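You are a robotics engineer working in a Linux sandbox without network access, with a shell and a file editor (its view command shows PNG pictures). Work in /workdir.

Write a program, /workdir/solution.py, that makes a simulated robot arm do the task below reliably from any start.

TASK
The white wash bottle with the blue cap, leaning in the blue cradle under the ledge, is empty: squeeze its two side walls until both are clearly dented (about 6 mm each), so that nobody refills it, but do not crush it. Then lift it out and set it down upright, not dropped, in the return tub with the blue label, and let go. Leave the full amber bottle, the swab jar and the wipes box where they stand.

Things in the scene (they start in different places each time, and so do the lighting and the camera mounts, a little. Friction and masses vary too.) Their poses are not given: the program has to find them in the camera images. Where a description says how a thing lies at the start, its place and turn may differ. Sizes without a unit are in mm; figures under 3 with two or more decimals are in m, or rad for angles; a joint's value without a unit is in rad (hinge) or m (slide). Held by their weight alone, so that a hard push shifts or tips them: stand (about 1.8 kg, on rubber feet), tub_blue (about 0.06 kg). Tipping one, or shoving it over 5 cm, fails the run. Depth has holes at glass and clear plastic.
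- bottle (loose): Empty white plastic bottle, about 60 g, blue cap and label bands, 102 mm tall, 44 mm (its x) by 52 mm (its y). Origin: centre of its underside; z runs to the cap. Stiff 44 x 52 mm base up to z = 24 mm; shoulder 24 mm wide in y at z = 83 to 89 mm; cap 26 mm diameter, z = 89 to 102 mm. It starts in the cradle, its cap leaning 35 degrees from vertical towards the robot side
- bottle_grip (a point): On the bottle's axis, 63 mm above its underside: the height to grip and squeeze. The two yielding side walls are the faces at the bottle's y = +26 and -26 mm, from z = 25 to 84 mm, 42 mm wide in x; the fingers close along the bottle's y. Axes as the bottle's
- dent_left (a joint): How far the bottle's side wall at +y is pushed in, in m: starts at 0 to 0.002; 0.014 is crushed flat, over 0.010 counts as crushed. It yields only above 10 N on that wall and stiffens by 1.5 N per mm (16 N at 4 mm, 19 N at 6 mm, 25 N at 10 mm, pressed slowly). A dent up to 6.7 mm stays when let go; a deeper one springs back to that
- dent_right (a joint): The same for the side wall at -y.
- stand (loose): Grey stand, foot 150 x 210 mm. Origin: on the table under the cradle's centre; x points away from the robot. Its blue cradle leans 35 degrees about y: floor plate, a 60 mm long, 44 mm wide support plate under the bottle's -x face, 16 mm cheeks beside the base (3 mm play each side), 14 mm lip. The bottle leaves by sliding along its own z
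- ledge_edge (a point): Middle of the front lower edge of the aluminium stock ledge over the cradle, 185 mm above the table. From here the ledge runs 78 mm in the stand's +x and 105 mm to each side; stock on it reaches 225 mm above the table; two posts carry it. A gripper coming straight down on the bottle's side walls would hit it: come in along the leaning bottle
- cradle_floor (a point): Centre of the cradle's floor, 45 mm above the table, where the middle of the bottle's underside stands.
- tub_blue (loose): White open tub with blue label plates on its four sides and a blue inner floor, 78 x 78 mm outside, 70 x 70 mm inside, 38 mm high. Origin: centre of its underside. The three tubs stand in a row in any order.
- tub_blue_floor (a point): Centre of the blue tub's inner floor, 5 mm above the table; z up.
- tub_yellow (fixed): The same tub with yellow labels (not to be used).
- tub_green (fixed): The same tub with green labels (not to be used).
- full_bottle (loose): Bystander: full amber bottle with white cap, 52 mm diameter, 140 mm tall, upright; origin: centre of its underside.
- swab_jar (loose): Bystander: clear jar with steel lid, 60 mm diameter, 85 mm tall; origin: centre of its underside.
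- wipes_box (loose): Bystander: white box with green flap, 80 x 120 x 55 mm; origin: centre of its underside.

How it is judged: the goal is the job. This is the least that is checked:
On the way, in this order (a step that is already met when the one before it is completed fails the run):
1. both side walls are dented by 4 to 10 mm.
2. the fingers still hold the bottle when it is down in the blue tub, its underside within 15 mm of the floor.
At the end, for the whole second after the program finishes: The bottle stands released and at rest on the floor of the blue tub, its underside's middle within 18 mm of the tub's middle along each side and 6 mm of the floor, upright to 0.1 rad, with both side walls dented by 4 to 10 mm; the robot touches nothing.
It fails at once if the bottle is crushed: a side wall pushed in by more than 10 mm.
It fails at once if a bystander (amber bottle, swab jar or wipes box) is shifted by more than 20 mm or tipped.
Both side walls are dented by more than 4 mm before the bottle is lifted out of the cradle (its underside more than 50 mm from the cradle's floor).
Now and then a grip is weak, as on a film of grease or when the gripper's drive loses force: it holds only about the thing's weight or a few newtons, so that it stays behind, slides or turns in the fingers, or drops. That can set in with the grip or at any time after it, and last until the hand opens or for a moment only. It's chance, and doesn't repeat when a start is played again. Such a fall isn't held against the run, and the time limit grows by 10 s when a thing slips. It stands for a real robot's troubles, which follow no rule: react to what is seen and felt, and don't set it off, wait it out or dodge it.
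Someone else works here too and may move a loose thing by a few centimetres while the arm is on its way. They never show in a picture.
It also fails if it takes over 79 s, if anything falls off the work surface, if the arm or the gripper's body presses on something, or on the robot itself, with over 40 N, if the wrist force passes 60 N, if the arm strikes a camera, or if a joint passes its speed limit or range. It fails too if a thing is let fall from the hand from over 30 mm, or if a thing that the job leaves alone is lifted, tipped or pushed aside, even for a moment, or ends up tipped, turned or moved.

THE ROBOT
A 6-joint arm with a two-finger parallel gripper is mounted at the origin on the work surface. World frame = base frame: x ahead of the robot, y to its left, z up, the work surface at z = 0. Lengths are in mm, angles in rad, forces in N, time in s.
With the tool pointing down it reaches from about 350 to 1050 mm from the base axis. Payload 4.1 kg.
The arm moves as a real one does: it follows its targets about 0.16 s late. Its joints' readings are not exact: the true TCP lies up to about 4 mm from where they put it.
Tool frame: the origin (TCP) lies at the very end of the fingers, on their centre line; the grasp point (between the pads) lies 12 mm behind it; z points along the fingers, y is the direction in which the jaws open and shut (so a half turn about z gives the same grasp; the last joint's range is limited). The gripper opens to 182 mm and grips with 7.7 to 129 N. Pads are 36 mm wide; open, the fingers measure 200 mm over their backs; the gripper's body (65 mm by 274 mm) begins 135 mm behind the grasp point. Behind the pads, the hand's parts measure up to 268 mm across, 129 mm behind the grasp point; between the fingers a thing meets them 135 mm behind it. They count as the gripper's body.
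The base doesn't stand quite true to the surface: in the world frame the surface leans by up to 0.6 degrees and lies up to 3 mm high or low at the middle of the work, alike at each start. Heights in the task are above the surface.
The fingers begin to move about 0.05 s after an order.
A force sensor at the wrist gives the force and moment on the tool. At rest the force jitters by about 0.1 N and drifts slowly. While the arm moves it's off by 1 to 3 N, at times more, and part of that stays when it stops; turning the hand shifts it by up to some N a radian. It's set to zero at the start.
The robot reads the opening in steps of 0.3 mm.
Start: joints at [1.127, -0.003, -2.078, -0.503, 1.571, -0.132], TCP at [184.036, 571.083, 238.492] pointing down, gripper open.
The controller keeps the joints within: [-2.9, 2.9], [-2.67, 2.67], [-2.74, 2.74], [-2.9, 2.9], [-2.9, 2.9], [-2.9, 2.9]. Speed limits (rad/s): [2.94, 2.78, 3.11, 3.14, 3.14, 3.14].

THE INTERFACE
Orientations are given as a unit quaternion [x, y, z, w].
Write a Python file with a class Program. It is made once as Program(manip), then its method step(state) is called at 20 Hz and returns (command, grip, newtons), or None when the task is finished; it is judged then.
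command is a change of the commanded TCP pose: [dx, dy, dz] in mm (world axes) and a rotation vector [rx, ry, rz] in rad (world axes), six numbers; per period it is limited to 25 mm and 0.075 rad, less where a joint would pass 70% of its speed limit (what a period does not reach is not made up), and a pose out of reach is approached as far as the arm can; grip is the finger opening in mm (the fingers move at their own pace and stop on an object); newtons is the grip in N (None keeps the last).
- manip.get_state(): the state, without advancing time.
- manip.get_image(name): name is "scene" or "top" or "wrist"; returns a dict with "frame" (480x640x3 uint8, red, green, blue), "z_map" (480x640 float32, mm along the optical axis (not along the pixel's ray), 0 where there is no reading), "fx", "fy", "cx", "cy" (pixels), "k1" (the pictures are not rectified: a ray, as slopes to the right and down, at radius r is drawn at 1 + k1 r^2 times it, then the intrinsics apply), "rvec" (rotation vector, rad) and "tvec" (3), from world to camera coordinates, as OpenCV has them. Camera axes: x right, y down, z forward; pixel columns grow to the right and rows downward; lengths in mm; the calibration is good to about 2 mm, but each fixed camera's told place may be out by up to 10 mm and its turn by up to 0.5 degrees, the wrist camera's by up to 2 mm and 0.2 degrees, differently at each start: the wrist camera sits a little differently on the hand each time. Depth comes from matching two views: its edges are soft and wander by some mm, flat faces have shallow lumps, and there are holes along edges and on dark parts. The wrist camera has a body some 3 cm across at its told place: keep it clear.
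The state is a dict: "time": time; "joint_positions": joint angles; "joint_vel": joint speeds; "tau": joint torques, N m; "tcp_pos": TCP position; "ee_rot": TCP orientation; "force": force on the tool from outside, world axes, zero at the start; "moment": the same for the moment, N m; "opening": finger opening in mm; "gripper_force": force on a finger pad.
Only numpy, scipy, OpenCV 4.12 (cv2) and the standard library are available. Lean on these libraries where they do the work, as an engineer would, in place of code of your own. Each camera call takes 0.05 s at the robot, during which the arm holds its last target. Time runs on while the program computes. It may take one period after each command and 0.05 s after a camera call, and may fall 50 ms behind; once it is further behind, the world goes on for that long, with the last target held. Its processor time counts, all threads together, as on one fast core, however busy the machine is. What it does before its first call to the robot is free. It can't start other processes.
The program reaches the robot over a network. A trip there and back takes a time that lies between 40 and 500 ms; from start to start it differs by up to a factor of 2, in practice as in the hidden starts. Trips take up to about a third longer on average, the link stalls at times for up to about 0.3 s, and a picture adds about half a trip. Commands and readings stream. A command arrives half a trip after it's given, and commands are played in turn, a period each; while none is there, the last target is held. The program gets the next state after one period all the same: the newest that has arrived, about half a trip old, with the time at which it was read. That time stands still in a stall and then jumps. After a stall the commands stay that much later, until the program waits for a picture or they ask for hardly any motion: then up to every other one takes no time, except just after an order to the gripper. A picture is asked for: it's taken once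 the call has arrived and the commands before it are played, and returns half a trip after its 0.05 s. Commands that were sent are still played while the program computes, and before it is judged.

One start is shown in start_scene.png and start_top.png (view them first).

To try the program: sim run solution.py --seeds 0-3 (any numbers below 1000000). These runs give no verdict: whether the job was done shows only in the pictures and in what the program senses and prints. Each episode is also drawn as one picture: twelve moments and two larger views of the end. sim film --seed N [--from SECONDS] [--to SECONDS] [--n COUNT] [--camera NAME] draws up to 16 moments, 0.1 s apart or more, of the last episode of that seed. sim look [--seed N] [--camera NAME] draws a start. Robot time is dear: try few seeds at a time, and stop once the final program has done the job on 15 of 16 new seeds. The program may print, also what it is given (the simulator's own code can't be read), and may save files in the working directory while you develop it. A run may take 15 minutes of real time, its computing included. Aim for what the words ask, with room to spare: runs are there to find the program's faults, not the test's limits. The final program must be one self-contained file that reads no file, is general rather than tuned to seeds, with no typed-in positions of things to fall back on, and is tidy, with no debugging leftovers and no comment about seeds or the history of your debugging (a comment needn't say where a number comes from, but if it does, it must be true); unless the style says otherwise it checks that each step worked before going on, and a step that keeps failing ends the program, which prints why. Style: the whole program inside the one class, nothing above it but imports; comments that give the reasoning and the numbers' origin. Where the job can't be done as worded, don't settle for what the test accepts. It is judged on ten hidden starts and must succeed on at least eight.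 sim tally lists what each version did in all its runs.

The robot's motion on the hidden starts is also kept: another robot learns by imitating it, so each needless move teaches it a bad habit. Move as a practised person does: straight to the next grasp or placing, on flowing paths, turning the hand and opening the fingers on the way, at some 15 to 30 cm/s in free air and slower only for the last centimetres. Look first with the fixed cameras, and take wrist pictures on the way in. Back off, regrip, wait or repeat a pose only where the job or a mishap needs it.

View /workdir/start_scene.png

View /workdir/start_top.png

```bash
cd /workdir; ls -la; sim --help; sim run --help; sim look --help; sim film --help; nproc; python3 -c "import cv2,scipy,numpy;print(cv2.__version__,scipy.__version__,numpy.__version__)"; python3 -c "import matplotlib"
```

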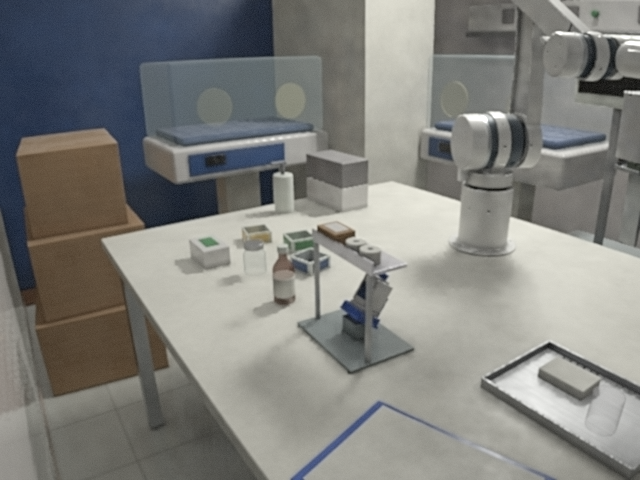

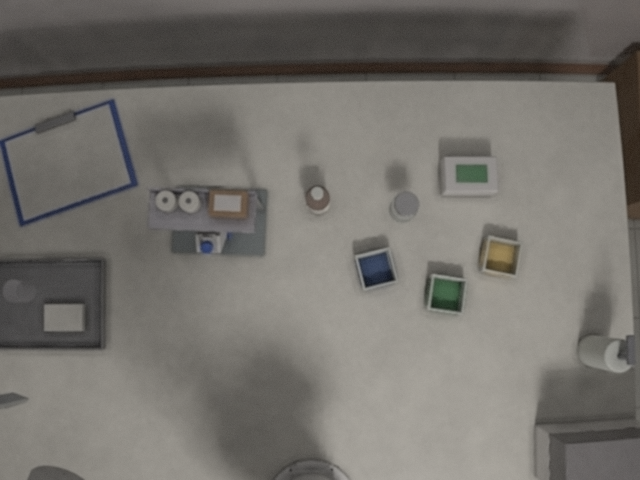

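```text
total 732
drwxr-xr-x  3 agent agent   4096 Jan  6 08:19 .
drwxr-xr-x 23 root  root    4096 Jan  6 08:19 ..
drwxr-xr-x  2 agent agent   4096 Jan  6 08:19 pics
-rw-r--r--  1 agent agent 392551 Jan  1  1970 start_scene.png
-rw-r--r--  1 agent agent 339981 Jan  1  1970 start_top.png
usage: sim [-h] {run,look,film,tally} ...

positional arguments:
  {run,look,film,tally}

options:
  -h, --help            show this help message and exit
usage: sim run [-h] [--seeds SEEDS] [--film] program

positional arguments:
  program

options:
  -h, --help     show this help message and exit
  --seeds SEEDS
  --film
usage: sim look [-h] [--seed SEED] [--camera CAMERA]

options:
  -h, --help       show this help message and exit
  --seed SEED
  --camera CAMERA
usage: sim film [-h] [--seed SEED] [--from START] [--to STOP] [--n N]
                [--camera CAMERA]

options:
  -h, --help       show this help message and exit
  --seed SEED
  --from START
  --to STOP
  --n N
  --camera CAMERA
4
4.12.0 1.16.1 2.3.5
Traceback (most recent call last):
  File "<string>", line 1, in <module>
    import matplotlib
ModuleNotFoundError: No module named 'matplotlib'
```

```bash
cd /workdir; mkdir -p data; cat > cap.py <<'E'
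import numpy as np, pickle, time, os
class Program:
    def __init__(s, m):
        s.m=m; s.n=0
    def step(s, st):
        d={'state':st}
        for c in ('top','scene','wrist'):
            d[c]=s.m.get_image(c)
            print(c, s.m.get_state()['time'], {k:v for k,v in d[c].items() if k not in('frame','z_map')})
        print(st)
        k=len([f for f in os.listdir('/workdir/data') if f.startswith('s')])
        pickle.dump(d,open(f'/workdir/data/s{k}.pkl','wb'))
        return None
E
sim run cap.py --seeds 0-5; ls data pics
```

```text
seed 0: ran (2.02 s)
  peaks (forces smoothed over 0.04 s; joint_speed as a share of its limit): {'wrist_N': 0.03, 'joint_speed': 0.0}
  printed:
    top 0.1667 {'fx': 580.1073428302827, 'fy': 580.1073428302827, 'cx': 324.56563938663146, 'cy': 246.76046509342828, 'k1': -0.13712813925884698, 'rvec': array([ 2.17971653, -2.16225441,  0.09783496]), 'tvec': array([ -62.04378348,  559.43695592, 1234.12808132])}
    scene 0.4333 {'fx': 503.1067540680978, 'fy': 503.1067540680978, 'cx': 311.2395494061118, 'cy': 238.7910761026427, 'k1': -0.13593133594541898, 'rvec': array([ 0.6758243 ,  2.26523515, -1.51244249]), 'tvec': array([ 479.78024556,   24.10075707, 1486.79937772])}
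    wrist 0.6667 {'fx': 412.79516668635523, 'fy': 412.79516668635523, 'cx': 322.5995921816896, 'cy': 235.29368569792584, 'k1': -0.01866066789154383, 'rvec': array([-2.88557051,  0.45396932,  0.0505865 ]), 'tvec': array([-19.58123844, 556.65364446, 619.91760797])}
    {'time': 0.0, 'joint_positions': array([ 1.12749238, -0.00295935, -2.07833782, -0.5031592 ,  1.5708006 ,
           -0.13152253]), 'joint_vel': array([ 0.00086197, -0.00043826, -0.00166351, -0.00067913, -0.00135688,
            0.00018089]), 'tau': array([-2.14990824e-02, -2.84978312e+01,  3.71434289e+01, -6.47085675e+00,
           -7.65239953e-03,  1.22666453e-02]), 'tcp_pos': array([183.83722755, 570.65448098, 237.77418612]), 'ee_rot': array([ 8.08317389e-01,  5.88746543e-01, -6.26081858e-04,  3.37964135e-04]), 'force': array([0., 0., 0.]), 'moment': array([-6.83874439e-05, -9.62233184e-04,  5.82064860e-04]), 'gripper_force': 0.0, 'opening': 182.25900000000001}
seed 1: ran (2.23 s)
  peaks (forces smoothed over 0.04 s; joint_speed as a share of its limit): {'wrist_N': 0.03, 'joint_speed': 0.0}
  printed:
    top 0.225 {'fx': 580.1073428302827, 'fy': 580.1073428302827, 'cx': 324.56563938663146, 'cy': 246.76046509342828, 'k1': -0.13712813925884698, 'rvec': array([ 2.19686648, -2.16320168,  0.1276684 ]), 'tvec': array([ -72.37227439,  555.80928978, 1210.19626178])}
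    scene 0.5333 {'fx': 503.1067540680978, 'fy': 503.1067540680978, 'cx': 311.2395494061118, 'cy': 238.7910761026427, 'k1': -0.13593133594541898, 'rvec': array([ 0.67338858,  2.30391203, -1.53794931]), 'tvec': array([ 517.3121357 ,   -5.06446934, 1475.00217219])}
    wrist 0.8417 {'fx': 412.79516668635523, 'fy': 412.79516668635523, 'cx': 322.5995921816896, 'cy': 235.29368569792584, 'k1': -0.01866066789154383, 'rvec': array([-2.88557051,  0.45396978,  0.05058678]), 'tvec': array([-19.58150731, 556.65323712, 619.91924745])}
    {'time': 0.0, 'joint_positions': array([ 1.12750283, -0.00294976, -2.07835241, -0.50316961,  1.57080355,
           -0.13149486]), 'joint_vel': array([-2.78107524e-04,  3.65414238e-04, -1.42034784e-03, -6.15952831e-05,
            1.81558493e-03,  1.61940221e-03]), 'tau': array([-1.48464807e-02, -2.85380595e+01,  3.71586124e+01, -6.46630086e+00,
            2.62477783e-02,  2.85637001e-02]), 'tcp_pos': array([183.82825818, 570.65225619, 237.76211564]), 'ee_rot': array([ 8.08322450e-01,  5.88739586e-01, -6.32825209e-04,  3.39964605e-04]), 'force': array([0., 0., 0.]), 'moment': array([0.01115283, 0.00743479, 0.00420251]), 'gripper_force': 0.0, 'opening': 182.25900000000001}
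seed 2: ran (2.19 s)
  peaks (forces smoothed over 0.04 s; joint_speed as a share of its limit): {'wrist_N': 0.03, 'joint_speed': 0.0}
  printed:
    top 0.2583 {'fx': 580.1073428302827, 'fy': 580.1073428302827, 'cx': 324.56563938663146, 'cy': 246.76046509342828, 'k1': -0.13712813925884698, 'rvec': array([ 2.15718575, -2.15697534,  0.06264222]), 'tvec': array([ -28.41301252,  552.51717752, 1221.25635891])}
    scene 0.5333 {'fx': 503.1067540680978, 'fy': 503.1067540680978, 'cx': 311.2395494061118, 'cy': 238.7910761026427, 'k1': -0.13593133594541898, 'rvec': array([ 0.62291583,  2.27696053, -1.53876282]), 'tvec': array([ 488.90502175,   43.19665968, 1474.95095509])}
    wrist 0.825 {'fx': 412.79516668635523, 'fy': 412.79516668635523, 'cx': 322.5995921816896, 'cy': 235.29368569792584, 'k1': -0.01866066789154383, 'rvec': array([-2.88557055,  0.45396904,  0.05058662]), 'tvec': array([-19.57960215, 556.65145066, 619.91950904])}
    {'time': 0.0, 'joint_positions': array([ 1.12751691, -0.00294941, -2.07834568, -0.50316017,  1.57079217,
           -0.13148647]), 'joint_vel': array([-0.0004837 , -0.00066391,  0.00103588,  0.00060185,  0.00101674,
           -0.00103136]), 'tau': array([-2.13888751e-02, -2.85651013e+01,  3.71422300e+01, -6.47146832e+00,
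           -4.86874015e-03, -2.21028067e-02]), 'tcp_pos': array([183.8236851 , 570.65376029, 237.76381232]), 'ee_rot': array([ 8.08320773e-01,  5.88741887e-01, -6.31450731e-04,  3.45702321e-04]), 'force': array([0., 0., 0.]), 'moment': array([-0.00017121,  0.00162026,  0.00122183]), 'gripper_force': 0.0, 'opening': 182.25900000000001}
seed 3: ran (2.12 s)
  peaks (forces smoothed over 0.04 s; joint_speed as a share of its limit): {'wrist_N': 0.03, 'joint_speed': 0.0}
  printed:
    top 0.1917 {'fx': 580.1073428302827, 'fy': 580.1073428302827, 'cx': 324.56563938663146, 'cy': 246.76046509342828, 'k1': -0.13712813925884698, 'rvec': array([ 2.20709945, -2.17442711,  0.05214686]), 'tvec': array([ -74.23578813,  533.75131526, 1270.98791034])}
    scene 0.4917 {'fx': 503.1067540680978, 'fy': 503.1067540680978, 'cx': 311.2395494061118, 'cy': 238.7910761026427, 'k1': -0.13593133594541898, 'rvec': array([ 0.64460242,  2.26364481, -1.57328645]), 'tvec': array([ 512.82581609,   56.75082367, 1481.35086718])}
    wrist 0.75 {'fx': 412.79516668635523, 'fy': 412.79516668635523, 'cx': 322.5995921816896, 'cy': 235.29368569792584, 'k1': -0.01866066789154383, 'rvec': array([-2.88557046,  0.45396894,  0.05058648]), 'tvec': array([-19.58074316, 556.65263602, 619.91867576])}
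    {'time': 0.0, 'joint_positions': array([ 1.12750677, -0.00295129, -2.07835613, -0.50316136,  1.57081763,
           -0.13150037]), 'joint_vel': array([-0.0007552 ,  0.00089852,  0.00016791,  0.00093003, -0.00030791,
           -0.0006442 ]), 'tau': array([-4.70652106e-02, -2.86105344e+01,  3.71353187e+01, -6.43705080e+00,
            9.60780631e-03, -4.40389373e-03]), 'tcp_pos': array([183.82009941, 570.65087885, 237.75897282]), 'ee_rot': array([ 8.08319670e-01,  5.88743397e-01, -6.40774161e-04,  3.36274901e-04]), 'force': array([0., 0., 0.]), 'moment': array([-0.00878   ,  0.00137519,  0.00669322]), 'gripper_force': 0.0, 'opening': 182.25900000000001}
seed 4: ran (2.1 s)
  peaks (forces smoothed over 0.04 s; joint_speed as a share of its limit): {'wrist_N': 0.03, 'joint_speed': 0.0}
  printed:
    top 0.2167 {'fx': 580.1073428302827, 'fy': 580.1073428302827, 'cx': 324.56563938663146, 'cy': 246.76046509342828, 'k1': -0.13712813925884698, 'rvec': array([ 2.13819108, -2.20376723,  0.09575109]), 'tvec': array([ -49.11473259,  572.29486542, 1234.28569968])}
    scene 0.475 {'fx': 503.1067540680978, 'fy': 503.1067540680978, 'cx': 311.2395494061118, 'cy': 238.7910761026427, 'k1': -0.13593133594541898, 'rvec': array([ 0.65369889,  2.21947942, -1.54919923]), 'tvec': array([ 469.32729898,   78.37080523, 1505.48495549])}
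    wrist 0.7333 {'fx': 412.79516668635523, 'fy': 412.79516668635523, 'cx': 322.5995921816896, 'cy': 235.29368569792584, 'k1': -0.01866066789154383, 'rvec': array([-2.88557032,  0.45396936,  0.05058676]), 'tvec': array([-19.58262842, 556.65363966, 619.91966608])}
    {'time': 0.0, 'joint_positions': array([ 1.1275053 , -0.00294932, -2.07834863, -0.50315298,  1.57080573,
           -0.13150109]), 'joint_vel': array([-0.00014263,  0.00046519, -0.00048145, -0.00072888, -0.00074315,
            0.00057306]), 'tau': array([-2.67389796e-02, -2.85889040e+01,  3.71351813e+01, -6.45930265e+00,
           -3.23043224e-02, -1.67921214e-02]), 'tcp_pos': array([183.8248075 , 570.6500089 , 237.76040436]), 'ee_rot': array([ 8.08319889e-01,  5.88743094e-01, -6.39188979e-04,  3.42181499e-04]), 'force': array([0., 0., 0.]), 'moment': array([ 0.00155751, -0.00291305,  0.01363165]), 'gripper_force': 0.0, 'opening': 182.25900000000001}
seed 5: ran (2.33 s)
  peaks (forces smoothed over 0.04 s; joint_speed as a share of its limit): {'wrist_N': 0.03, 'joint_speed': 0.0}
  printed:
    top 0.4167 {'fx': 580.1073428302827, 'fy': 580.1073428302827, 'cx': 324.56563938663146, 'cy': 246.76046509342828, 'k1': -0.13712813925884698, 'rvec': array([ 2.16892619, -2.18956673,  0.0966971 ]), 'tvec': array([ -62.96125864,  550.64028296, 1248.09635644])}
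    scene 0.6917 {'fx': 503.1067540680978, 'fy': 503.1067540680978, 'cx': 311.2395494061118, 'cy': 238.7910761026427, 'k1': -0.13593133594541898, 'rvec': array([ 0.64892155,  2.25343529, -1.56679562]), 'tvec': array([ 519.85892753,   61.37876292, 1495.36874171])}
    wrist 0.95 {'fx': 412.79516668635523, 'fy': 412.79516668635523, 'cx': 322.5995921816896, 'cy': 235.29368569792584, 'k1': -0.01866066789154383, 'rvec': array([-2.8855703 ,  0.45396948,  0.05058679]), 'tvec': array([-19.57914347, 556.65152411, 619.91859795])}
    {'time': 0.0, 'joint_positions': array([ 1.12750756, -0.00296041, -2.07835135, -0.50317731,  1.57080772,
           -0.13151423]), 'joint_vel': array([ 0.00048553,  0.00181473, -0.00081627, -0.00146445,  0.00052589,
            0.00015497]), 'tau': array([-2.37044986e-02, -2.86451301e+01,  3.71044539e+01, -6.44516297e+00,
           -4.05380987e-02,  1.42779350e-02]), 'tcp_pos': array([183.82599229, 570.65709305, 237.77078482]), 'ee_rot': array([ 8.08315366e-01,  5.88749324e-01, -6.25298992e-04,  3.33494257e-04]), 'force': array([0., 0., 0.]), 'moment': array([-0.01311898, -0.00461409, -0.00111923]), 'gripper_force': 0.0, 'opening': 182.25900000000001}
6 run
data:
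s0.pkl
s1.pkl
s2.pkl
s3.pkl
s4.pkl
s5.pkl

pics:
```

```bash
cd /workdir; cat > v.py <<'E'
import pickle,cv2,numpy as np
from scipy.spatial.transform import Rotation as R
D=[pickle.load(open(f'data/s{k}.pkl','rb')) for k in range(6)]
for c in('top','scene'):
    im=np.vstack([np.hstack([D[i*3+j][c]['frame'] for j in range(3)]) for i in range(2)])
    cv2.imwrite(f'pics/{c}.png',im[...,::-1])
def dep(z,a,b):
    v=cv2.applyColorMap(np.clip((z-a)/(b-a)*255,0,255).astype(np.uint8),cv2.COLORMAP_TURBO); v[z==0]=0; return v
d=D[0]
cv2.imwrite('pics/d.png',np.vstack([np.hstack([d['wrist']['frame'][...,::-1],dep(d['wrist']['z_map'],100,600)]),np.hstack([dep(d['top']['z_map'],1000,1350),dep(d['scene']['z_map'],700,1600)])]))
for d in D:
  for c in('top','scene','wrist'):
    Rc=cv2.Rodrigues(d[c]['rvec'])[0];p=-Rc.T@d[c]['tvec']
    if c=='wrist':
        Rt=R.from_quat(d['state']['ee_rot']).as_matrix(); print(Rt.T@(p-d['state']['tcp_pos']),'\n',(Rt.T@Rc.T).round(4))
    else: print(c,p)
print(Rt)
E
python3 v.py
```

View /workdir/pics/top.png

View /workdir/pics/scene.png

View /workdir/pics/d.png

```text
top [ 436.88284669  -71.78743006 1265.5155345 ]
scene [1135.41119824  895.08233609  571.00211396]
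[  79.981284     19.75878007 -243.96231419] 
 [[-3.000e-04 -9.756e-01 -2.196e-01]
 [ 1.000e+00 -3.000e-04  2.000e-04]
 [-3.000e-04 -2.196e-01  9.756e-01]]
top [ 465.36119421  -75.15089628 1297.53727835]
scene [1153.72112938  895.77269104  571.95297615]
[  79.9850983    19.75625755 -243.9668576 ] 
 [[-3.000e-04 -9.756e-01 -2.196e-01]
 [ 1.000e+00 -4.000e-04  3.000e-04]
 [-3.000e-04 -2.196e-01  9.756e-01]]
top [ 435.55050526  -41.19862094 1259.89489075]
scene [1150.06046197  887.51953967  577.00858145]
[  79.98417727   19.75313436 -243.9632519 ] 
 [[-3.000e-04 -9.756e-01 -2.196e-01]
 [ 1.000e+00 -3.000e-04  3.000e-04]
 [-3.000e-04 -2.196e-01  9.756e-01]]
top [ 441.16367468  -63.44906975 1281.10892883]
scene [1164.18319864  865.59290684  580.31777481]
[  79.98228681   19.74724377 -243.94830051] 
 [[-3.000e-04 -9.756e-01 -2.196e-01]
 [ 1.000e+00 -4.000e-04  3.000e-04]
 [-3.000e-04 -2.196e-01  9.756e-01]]
top [ 453.08689823  -71.02161113 1281.8202104 ]
scene [1176.79058949  885.21677317  569.60532027]
[  79.9846618    19.75640637 -243.96623091] 
 [[-3.000e-04 -9.756e-01 -2.196e-01]
 [ 1.000e+00 -4.000e-04  3.000e-04]
 [-3.000e-04 -2.196e-01  9.756e-01]]
top [ 441.50405244  -63.54517388 1290.71667643]
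scene [1178.25915258  889.32478516  575.28699501]
[  79.98294109   19.7558298  -243.95260076] 
 [[-3.000e-04 -9.756e-01 -2.196e-01]
 [ 1.000e+00 -4.000e-04  3.000e-04]
 [-3.000e-04 -2.196e-01  9.756e-01]]
[[ 3.06747686e-01  9.51790668e-01 -6.18188530e-04]
 [ 9.51789834e-01 -3.06748245e-01 -1.27542578e-03]
 [-1.40356660e-03 -1.97151651e-04 -9.99998996e-01]]
```

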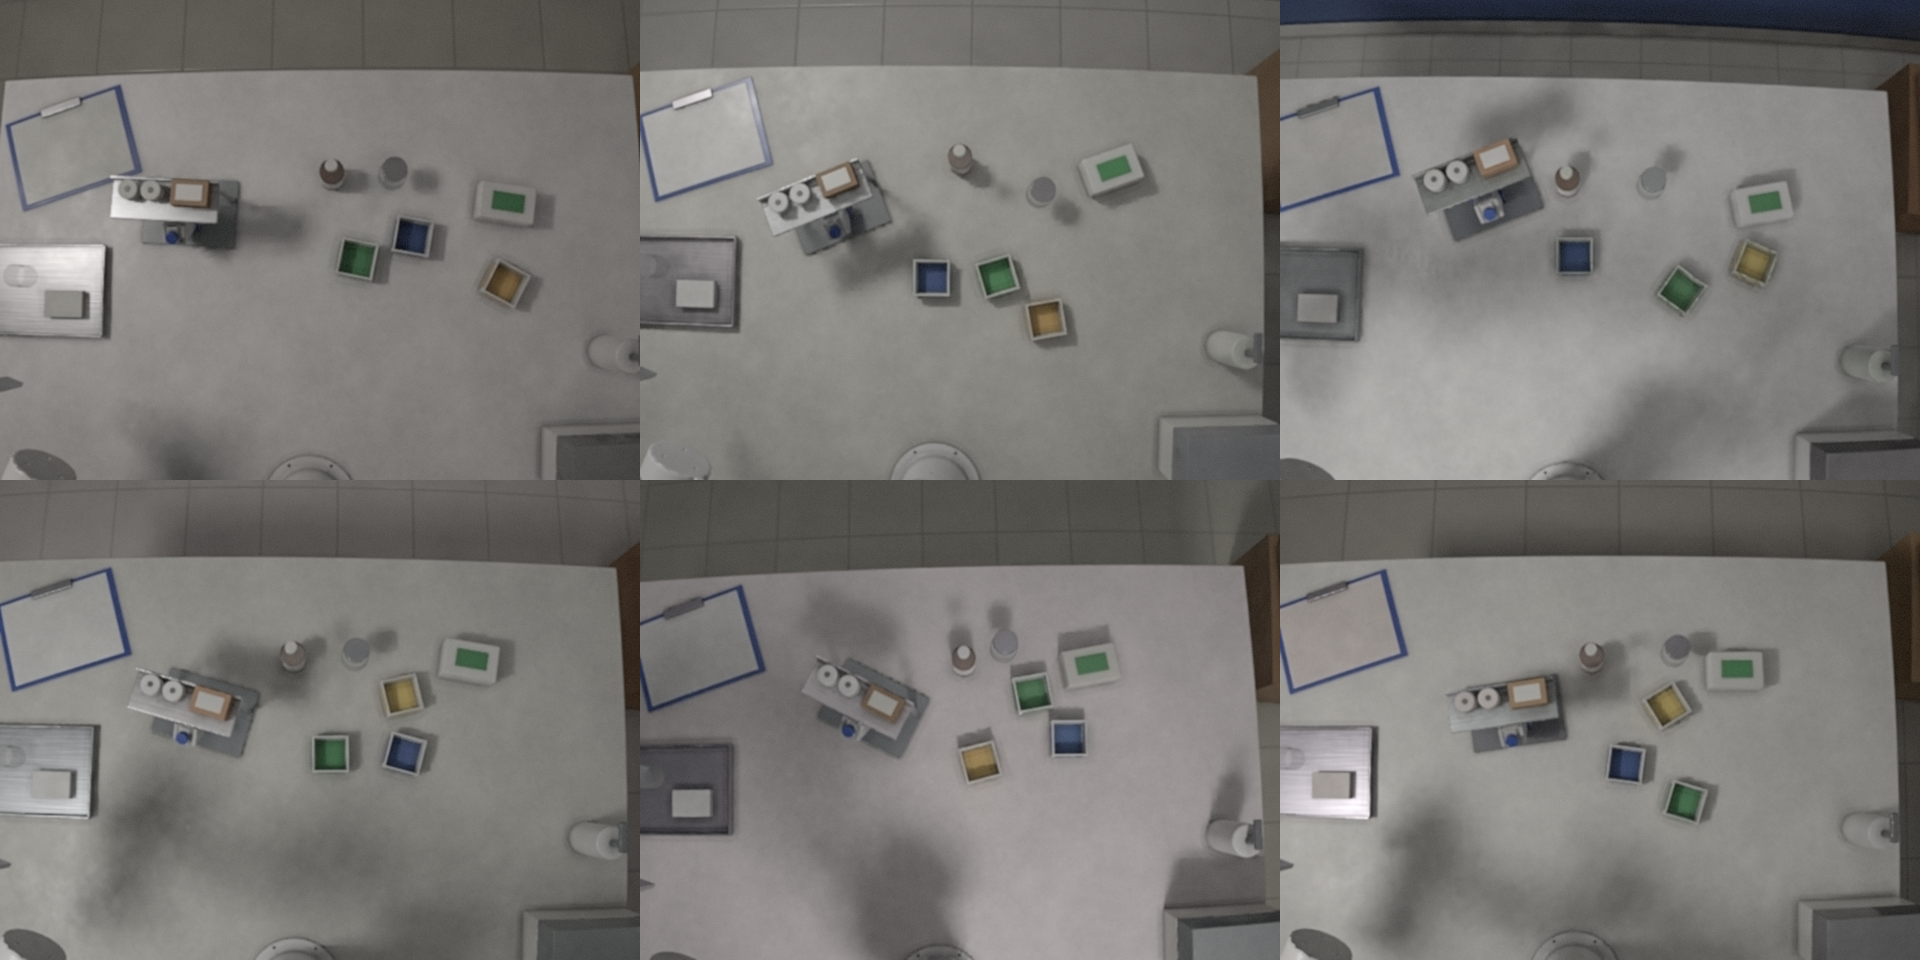

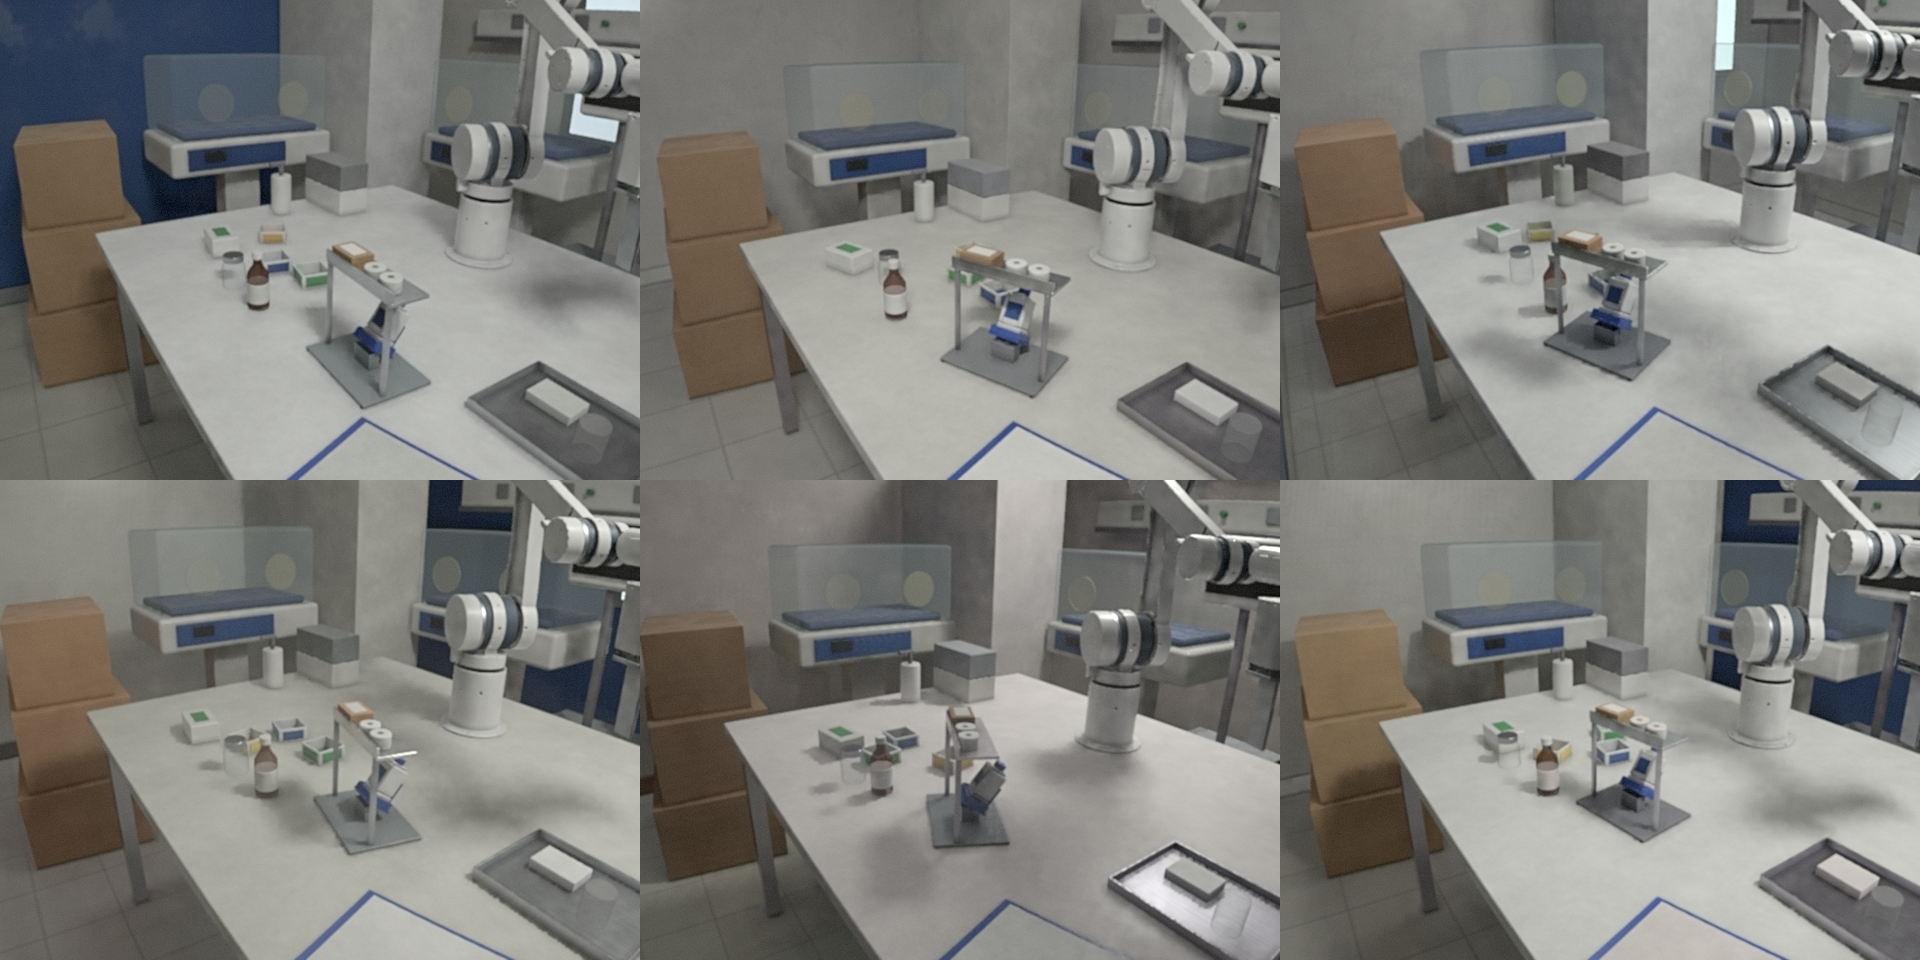

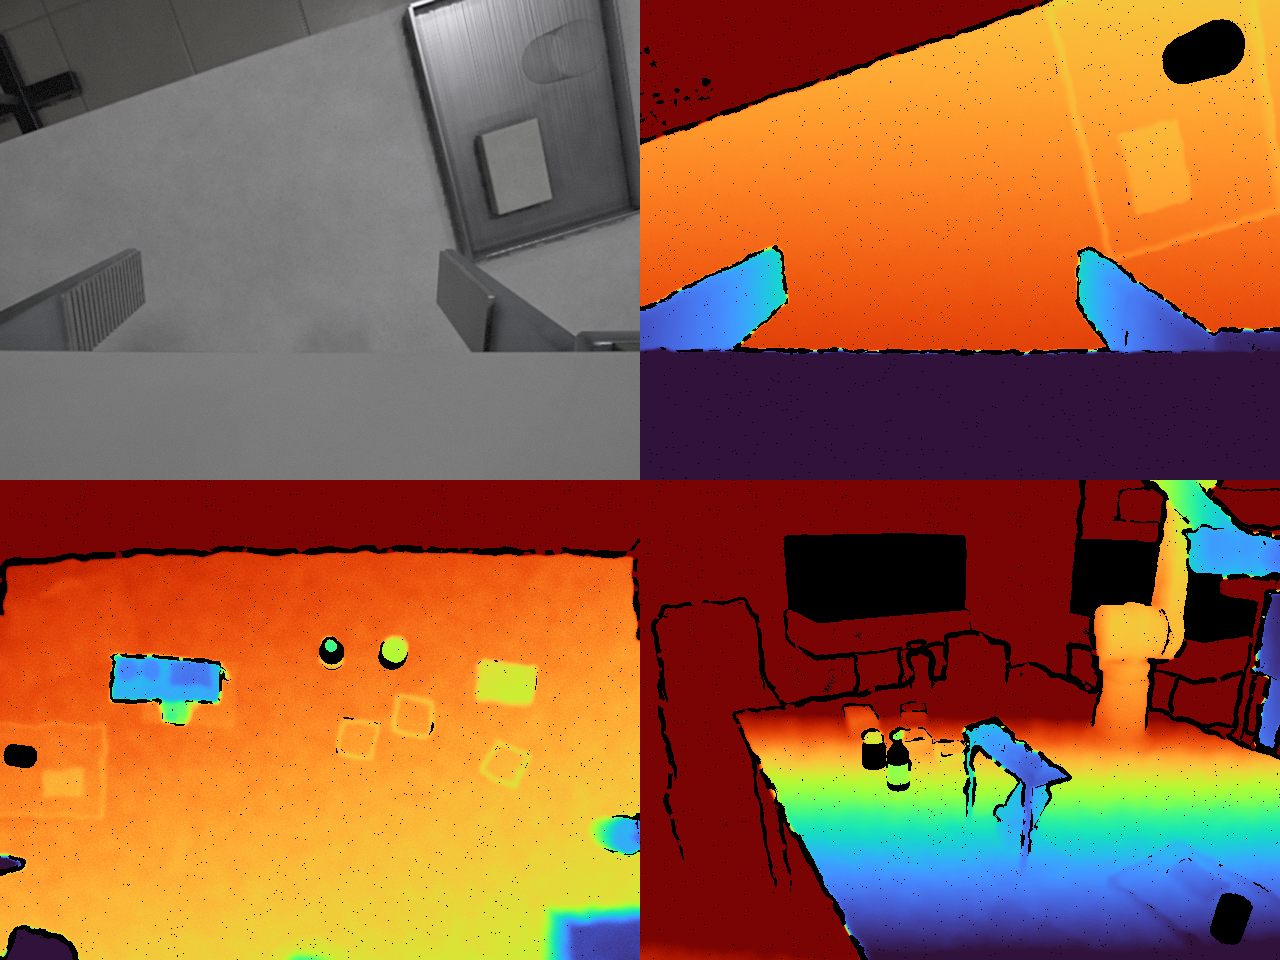

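```bash
cd /workdir; cat > u.py <<'E'
import pickle,cv2,numpy as np
from scipy.spatial.transform import Rotation as R
np.set_printoptions(precision=2,suppress=True,linewidth=160)
def rays(im):
    v,u=np.mgrid[:480,:640]
    d=np.dstack([(u-im['cx'])/im['fx'],(v-im['cy'])/im['fy']]); r=d.copy()
    for _ in range(8): r=d/(1+im['k1']*(r**2).sum(2,keepdims=True))
    return np.dstack([r,np.ones((480,640))])
def cloud(im):
    Rc=cv2.Rodrigues(im['rvec'])[0]
    P=(rays(im)*im['z_map'][...,None]-im['tvec'])@Rc
    P[im['z_map']==0]=np.nan
    return P
def dep(z,a,b):
    v=cv2.applyColorMap(np.clip((np.nan_to_num(z)-a)/(b-a)*255,0,255).astype(np.uint8),cv2.COLORMAP_TURBO); v[~np.isfinite(z)|(z==0)]=0; return v
E
cat > v.py <<'E'
from u import *
T=[]
for k in range(6):
    d=pickle.load(open(f'data/s{k}.pkl','rb')); im=d['top']; P=cloud(im)
    m=(abs(P[...,2])<15)&(P[...,0]>250)&(P[...,0]<800)&(abs(P[...,1])<500)
    Q=P[m]
    for t in (15,5,3):
        A=np.c_[Q[:,:2],np.ones(len(Q))]; c=np.linalg.lstsq(A,Q[:,2],rcond=None)[0]; e=Q[:,2]-A@c; Q=Q[abs(e)<t]
    H=P[...,2]-P[...,0]*c[0]-P[...,1]*c[1]-c[2]
    print('plane',c*[1000,1000,1],e.std(), c@[550,0,1])
    m=((H>170)&(H<240)&(P[...,0]>300)).astype(np.uint8)
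    n,l,s,_=cv2.connectedComponentsWithStats(m); i=1+s[1:,4].argmax()
    r=cv2.minAreaRect(P[l==i][:,:2].astype(np.float32)); print(r, np.percentile(H[l==i],[10,30,50,90]))
    hsv=cv2.cvtColor(im['frame'],cv2.COLOR_RGB2HSV)
    b=(hsv[...,0]>100)&(hsv[...,0]<130)&(hsv[...,1]>100)
    n,l,s,ce=cv2.connectedComponentsWithStats(b.astype(np.uint8))
    for j in range(1,n):
        p=np.nanmedian(P[l==j],0)
        if s[j,4]>20 and p[2]>-50: print('  ',s[j,4],p,np.median(hsv[l==j],0))
    x,y=np.array(np.nonzero(m)).mean(1)[::-1].astype(int)
    sl=np.s_[y-50:y+80,x-80:x+80]
    T.append(cv2.resize(np.vstack([im['frame'][sl][...,::-1],dep(H[sl],-10,230)]),None,fx=2,fy=2))
cv2.imwrite('pics/a.png',np.hstack(T))
E
python3 v.py
```

View /workdir/pics/a.png

```text
plane [ 0.39  2.76 11.19] 2.1868940278022198 11.400201850900778
((631.1989135742188, 272.44293212890625), (211.97122192382812, 83.53215789794922), 87.37020874023438) [189.98 194.75 199.36 223.45]
   550 [ 574.7  -215.29   15.03] [111. 109.  58.]
   82 [559.93 272.45 141.39] [113.  129.   81.5]
plane [-3.59 -2.47  8.4 ] 2.4812939718702673 6.4242994903749135
((619.263916015625, 226.794921875), (81.62276458740234, 211.82943725585938), 23.00440788269043) [188.48 193.26 198.55 223.63]
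   77 [554.54 197.13 134.53] [113. 130.  61.]
   197 [480.31  20.6    9.64] [111. 106.  61.]
plane [-1.75 10.51 -2.38] 2.4590313831699975 -3.3371986765022843
((674.9514770507812, 196.82366943359375), (84.22087097167969, 211.36532592773438), 22.161283493041992) [187.81 192.2  196.88 221.55]
   377 [810.39 432.7    3.08] [113. 120. 104.]
   66 [691.64 484.27   4.21] [113. 106.  87.]
   80 [608.61 166.31 128.49] [112.  121.5 120.5]
   495 [540.08   1.41   1.66] [110. 105.  76.]
plane [-4.2   3.19  8.29] 2.44682932252226 5.979708793109217
((592.3162841796875, 213.48313903808594), (212.6270751953125, 80.57083892822266), 74.691650390625) [188.42 193.87 199.42 223.18]
   355 [823.92 421.13   7.4 ] [113. 121.  94.]
   168 [734.85 692.84  11.64] [113.  111.   95.5]
   75 [526.75 226.86 131.97] [113. 115. 114.]
   267 [ 500.62 -217.29    9.99] [111. 106.  63.]
plane [-1.71  4.43 -4.68] 2.472318542933101 -5.6207120477005645
((620.3190307617188, 141.52259826660156), (210.7283477783203, 76.63391876220703), 61.10392761230469) [188.48 193.21 199.27 222.39]
   263 [820.53 424.96  -2.02] [113. 111.  80.]
   108 [684.69 680.83   0.71] [113. 112.  63.]
   78 [560.92 168.88 124.31] [112.  127.5  88. ]
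   102 [ 523.54 -291.13   -2.59] [110. 104.  70.]
plane [-0.69  3.15 -2.83] 2.484200691607963 -3.2154064831222495
((583.7367553710938, 131.61618041992188), (81.91075134277344, 211.0158233642578), 6.930077075958252) [187.7  192.64 196.65 223.09]
   295 [824.19 420.59   1.39] [114. 114.  96.]
   44 [746.04 694.69   4.86] [114. 110. 101.]
   80 [514.32 119.71 125.8 ] [113.  130.5 101. ]
   610 [ 466.58 -112.72    0.72] [111. 111.  87.]
/workdir/v.py:18: RuntimeWarning: All-NaN slice encountered
  p=np.nanmedian(P[l==j],0)
```

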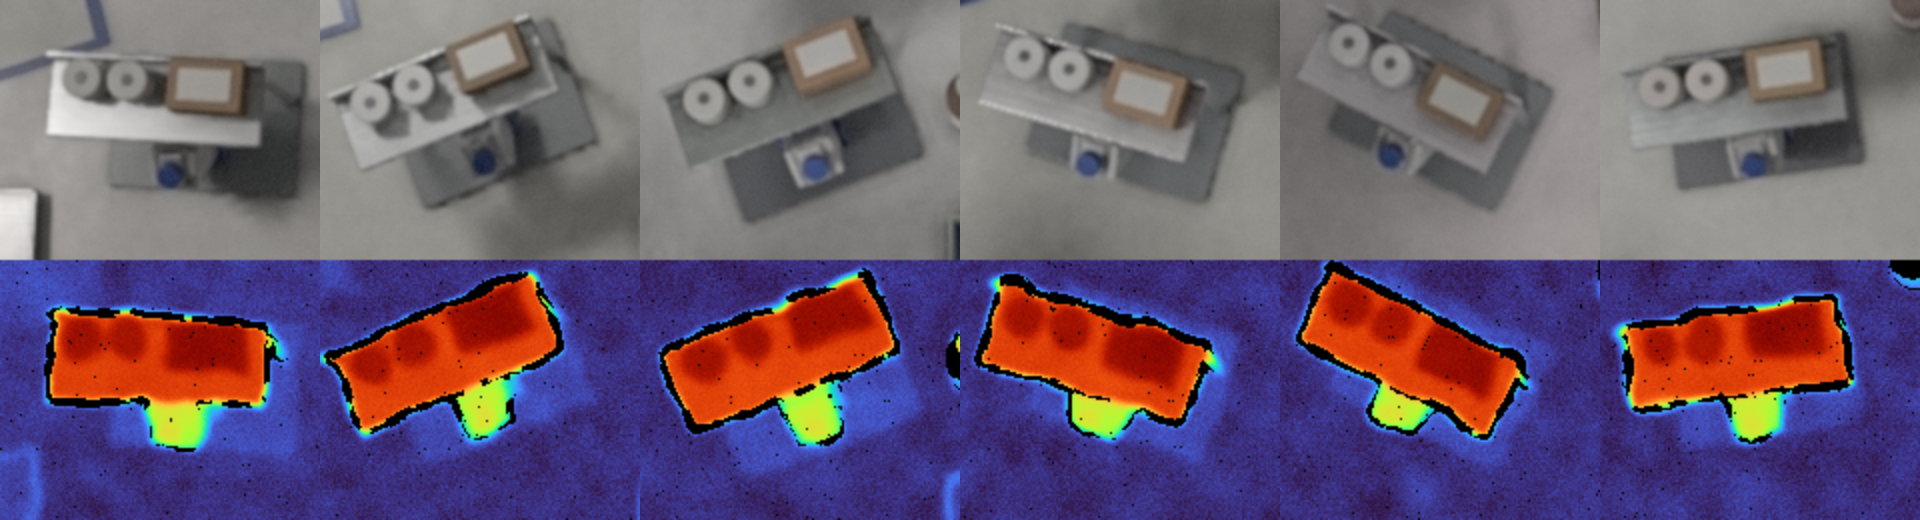

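```bash
cd /workdir; cat > ex.py <<'E'
import numpy as np, pickle, os, cv2
from scipy.spatial.transform import Rotation as R
np.set_printoptions(precision=2,suppress=True,linewidth=160)
def rays(im):
    v,u=np.mgrid[:480,:640]
    d=np.dstack([(u-im['cx'])/im['fx'],(v-im['cy'])/im['fy']]); r=d.copy()
    for _ in range(4): r=d/(1+im['k1']*(r**2).sum(2,keepdims=True))
    return np.dstack([r,np.ones((480,640))])
def cloud(im):
    Rc=cv2.Rodrigues(im['rvec'])[0]
    P=(rays(im)*im['z_map'][...,None]-im['tvec'])@Rc
    P[im['z_map']==0]=np.nan
    return P
class Program:
    def __init__(s,m):
        s.m=m; s.g=s.run(); s.open=182; s.N=20; s.log=[]; s.ims=[]
    def step(s,st):
        s.st=st; s.log.append(dict(st,cmd=getattr(s,'p',None),co=s.open))
        r=next(s.g,None)
        if r is None:
            k=len([f for f in os.listdir('/workdir/data') if f.startswith('e')])
            pickle.dump((s.log,s.ims),open(f'/workdir/data/e{k}.pkl','wb'))
        return r
    def go(s,p,Q):
        c=np.r_[p-s.p,(Q*s.Q.inv()).as_rotvec()]; s.p=p; s.Q=Q
        return c,s.open,s.N
    def move(s,p,Q,T):
        p0,Q0=s.p,s.Q; rv=(Q*Q0.inv()).as_rotvec(); n=int(T*20)
        for i in range(1,n+1):
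            u=i/n; u=u*u*(3-2*u)
            yield s.go(p0+(p-p0)*u,R.from_rotvec(rv*u)*Q0)
    def wait(s,T):
        for i in range(int(T*20)): yield s.go(s.p,s.Q)
    def pic(s,c='wrist'):
        im=s.m.get_image(c); s.ims.append((c,im,s.m.get_state(),s.p,s.Q.as_quat())); return im
    def run(s):
        s.p=s.st['tcp_pos'].copy(); s.Q=R.from_quat(s.st['ee_rot'])
        im=s.pic('top'); P=cloud(im)
        m=(abs(P[...,2])<25)&(P[...,0]>250)&(P[...,0]<800)&(abs(P[...,1])<500); Q=P[m][::20]
        for t in (10,5,3):
            A=np.c_[Q[:,:2],np.ones(len(Q))]; c=np.linalg.lstsq(A,Q[:,2],rcond=None)[0]; e=Q[:,2]-A@c; Q=Q[abs(e)<t]
        H=P[...,2]-P[...,0]*c[0]-P[...,1]*c[1]-c[2]
        m=((H>170)&(H<240)&(P[...,0]>300)).astype(np.uint8)
        n,l,ss,_=cv2.connectedComponentsWithStats(m); i=1+ss[1:,4].argmax()
        ce,wh,a=cv2.minAreaRect(P[l==i][:,:2].astype(np.float32))
        yaw=np.radians(a-90 if wh[0]>wh[1] else a)
        S=R.from_euler('z',yaw); o=np.r_[ce,0]+S.apply([-13,0,45])
        B=S*R.from_euler('y',-35,degrees=True); T=B*R.from_euler('x',np.pi)
        hsv=cv2.cvtColor(im['frame'],cv2.COLOR_RGB2HSV)
        def blue(im):
            hsv=cv2.cvtColor(im['frame'],cv2.COLOR_RGB2HSV)
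            return (hsv[...,0]>100)&(hsv[...,0]<130)&(hsv[...,1]>80)
        b=blue(im)&(H<30)&(H>-20)&(P[...,1]<60)&(P[...,0]<750)
        tub=np.median(P[b],0); print(o,yaw,tub)
        s.open=90
        yield from s.move(o+B.apply([0,0,190]),T,2.8)
        s.pic()
        yield from s.wait(.6); s.pic()
        yield from s.move(o+B.apply([0,0,135]),T,1); yield from s.wait(.4)
        im=s.pic(); P=cloud(im); L=(P-o)@B.as_matrix()
        b=blue(im)&(L[...,2]>80)&(abs(L[...,0])<40)&(abs(L[...,1])<40)
        z=np.percentile(L[b][:,2],70); b&=L[...,2]>z-2.5
        cap=L[b].mean(0); print('cap',cap); o=o+B.apply(cap-[0,0,102])
        yield from s.move(o+B.apply([1,0,51]),T,1.5); yield from s.wait(.4)
        s.pic(); s.pic('scene')
        s.open=56; s.N=19; yield from s.wait(1)
        for i in range(40):
            s.open=56-(i+1)*.5; yield from s.wait(.05)
        yield from s.wait(1.5); s.pic()
        s.N=14; s.open=30; yield from s.wait(.5)
        yield from s.move(o+B.apply([1,0,150]),T,1.5); yield from s.wait(.4); s.pic()
        D=R.from_euler('x',np.pi)
        yield from s.move(np.r_[tub[0]-30,tub[1],200],D,2.5); yield from s.wait(.4); s.pic(); s.pic('top'); s.pic('scene')
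        yield from s.move(np.r_[tub[0]-30,tub[1],130],D,1); yield from s.wait(.4); s.pic()
        yield from s.move(np.r_[tub[0],tub[1],110],D,1); yield from s.wait(.4); s.pic()
E
sim run ex.py --seeds 1; ls pics . data
```

```text
seed 1: ran (24.99 s, 0.05 s of it while the program computed)
  peaks (forces smoothed over 0.04 s; joint_speed as a share of its limit): {'wrist_N': 5.64, 'joint_speed': 0.28}
  printed:
    [662.91 191.92  45.  ] 0.38678736342145265 [538.06   1.47   2.06]
    cap [  4.15 -11.44 105.7 ]
seed 1 drawn, picture: /workdir/pics/film_7_1.png
1 run
.:
cap.py
data
ex.py
pics
start_scene.png
start_top.png
u.py
v.py

data:
e0.pkl
s0.pkl
s1.pkl
s2.pkl
s3.pkl
s4.pkl
s5.pkl

pics:
a.png
d.png
film_7_1.png
scene.png
top.png
```

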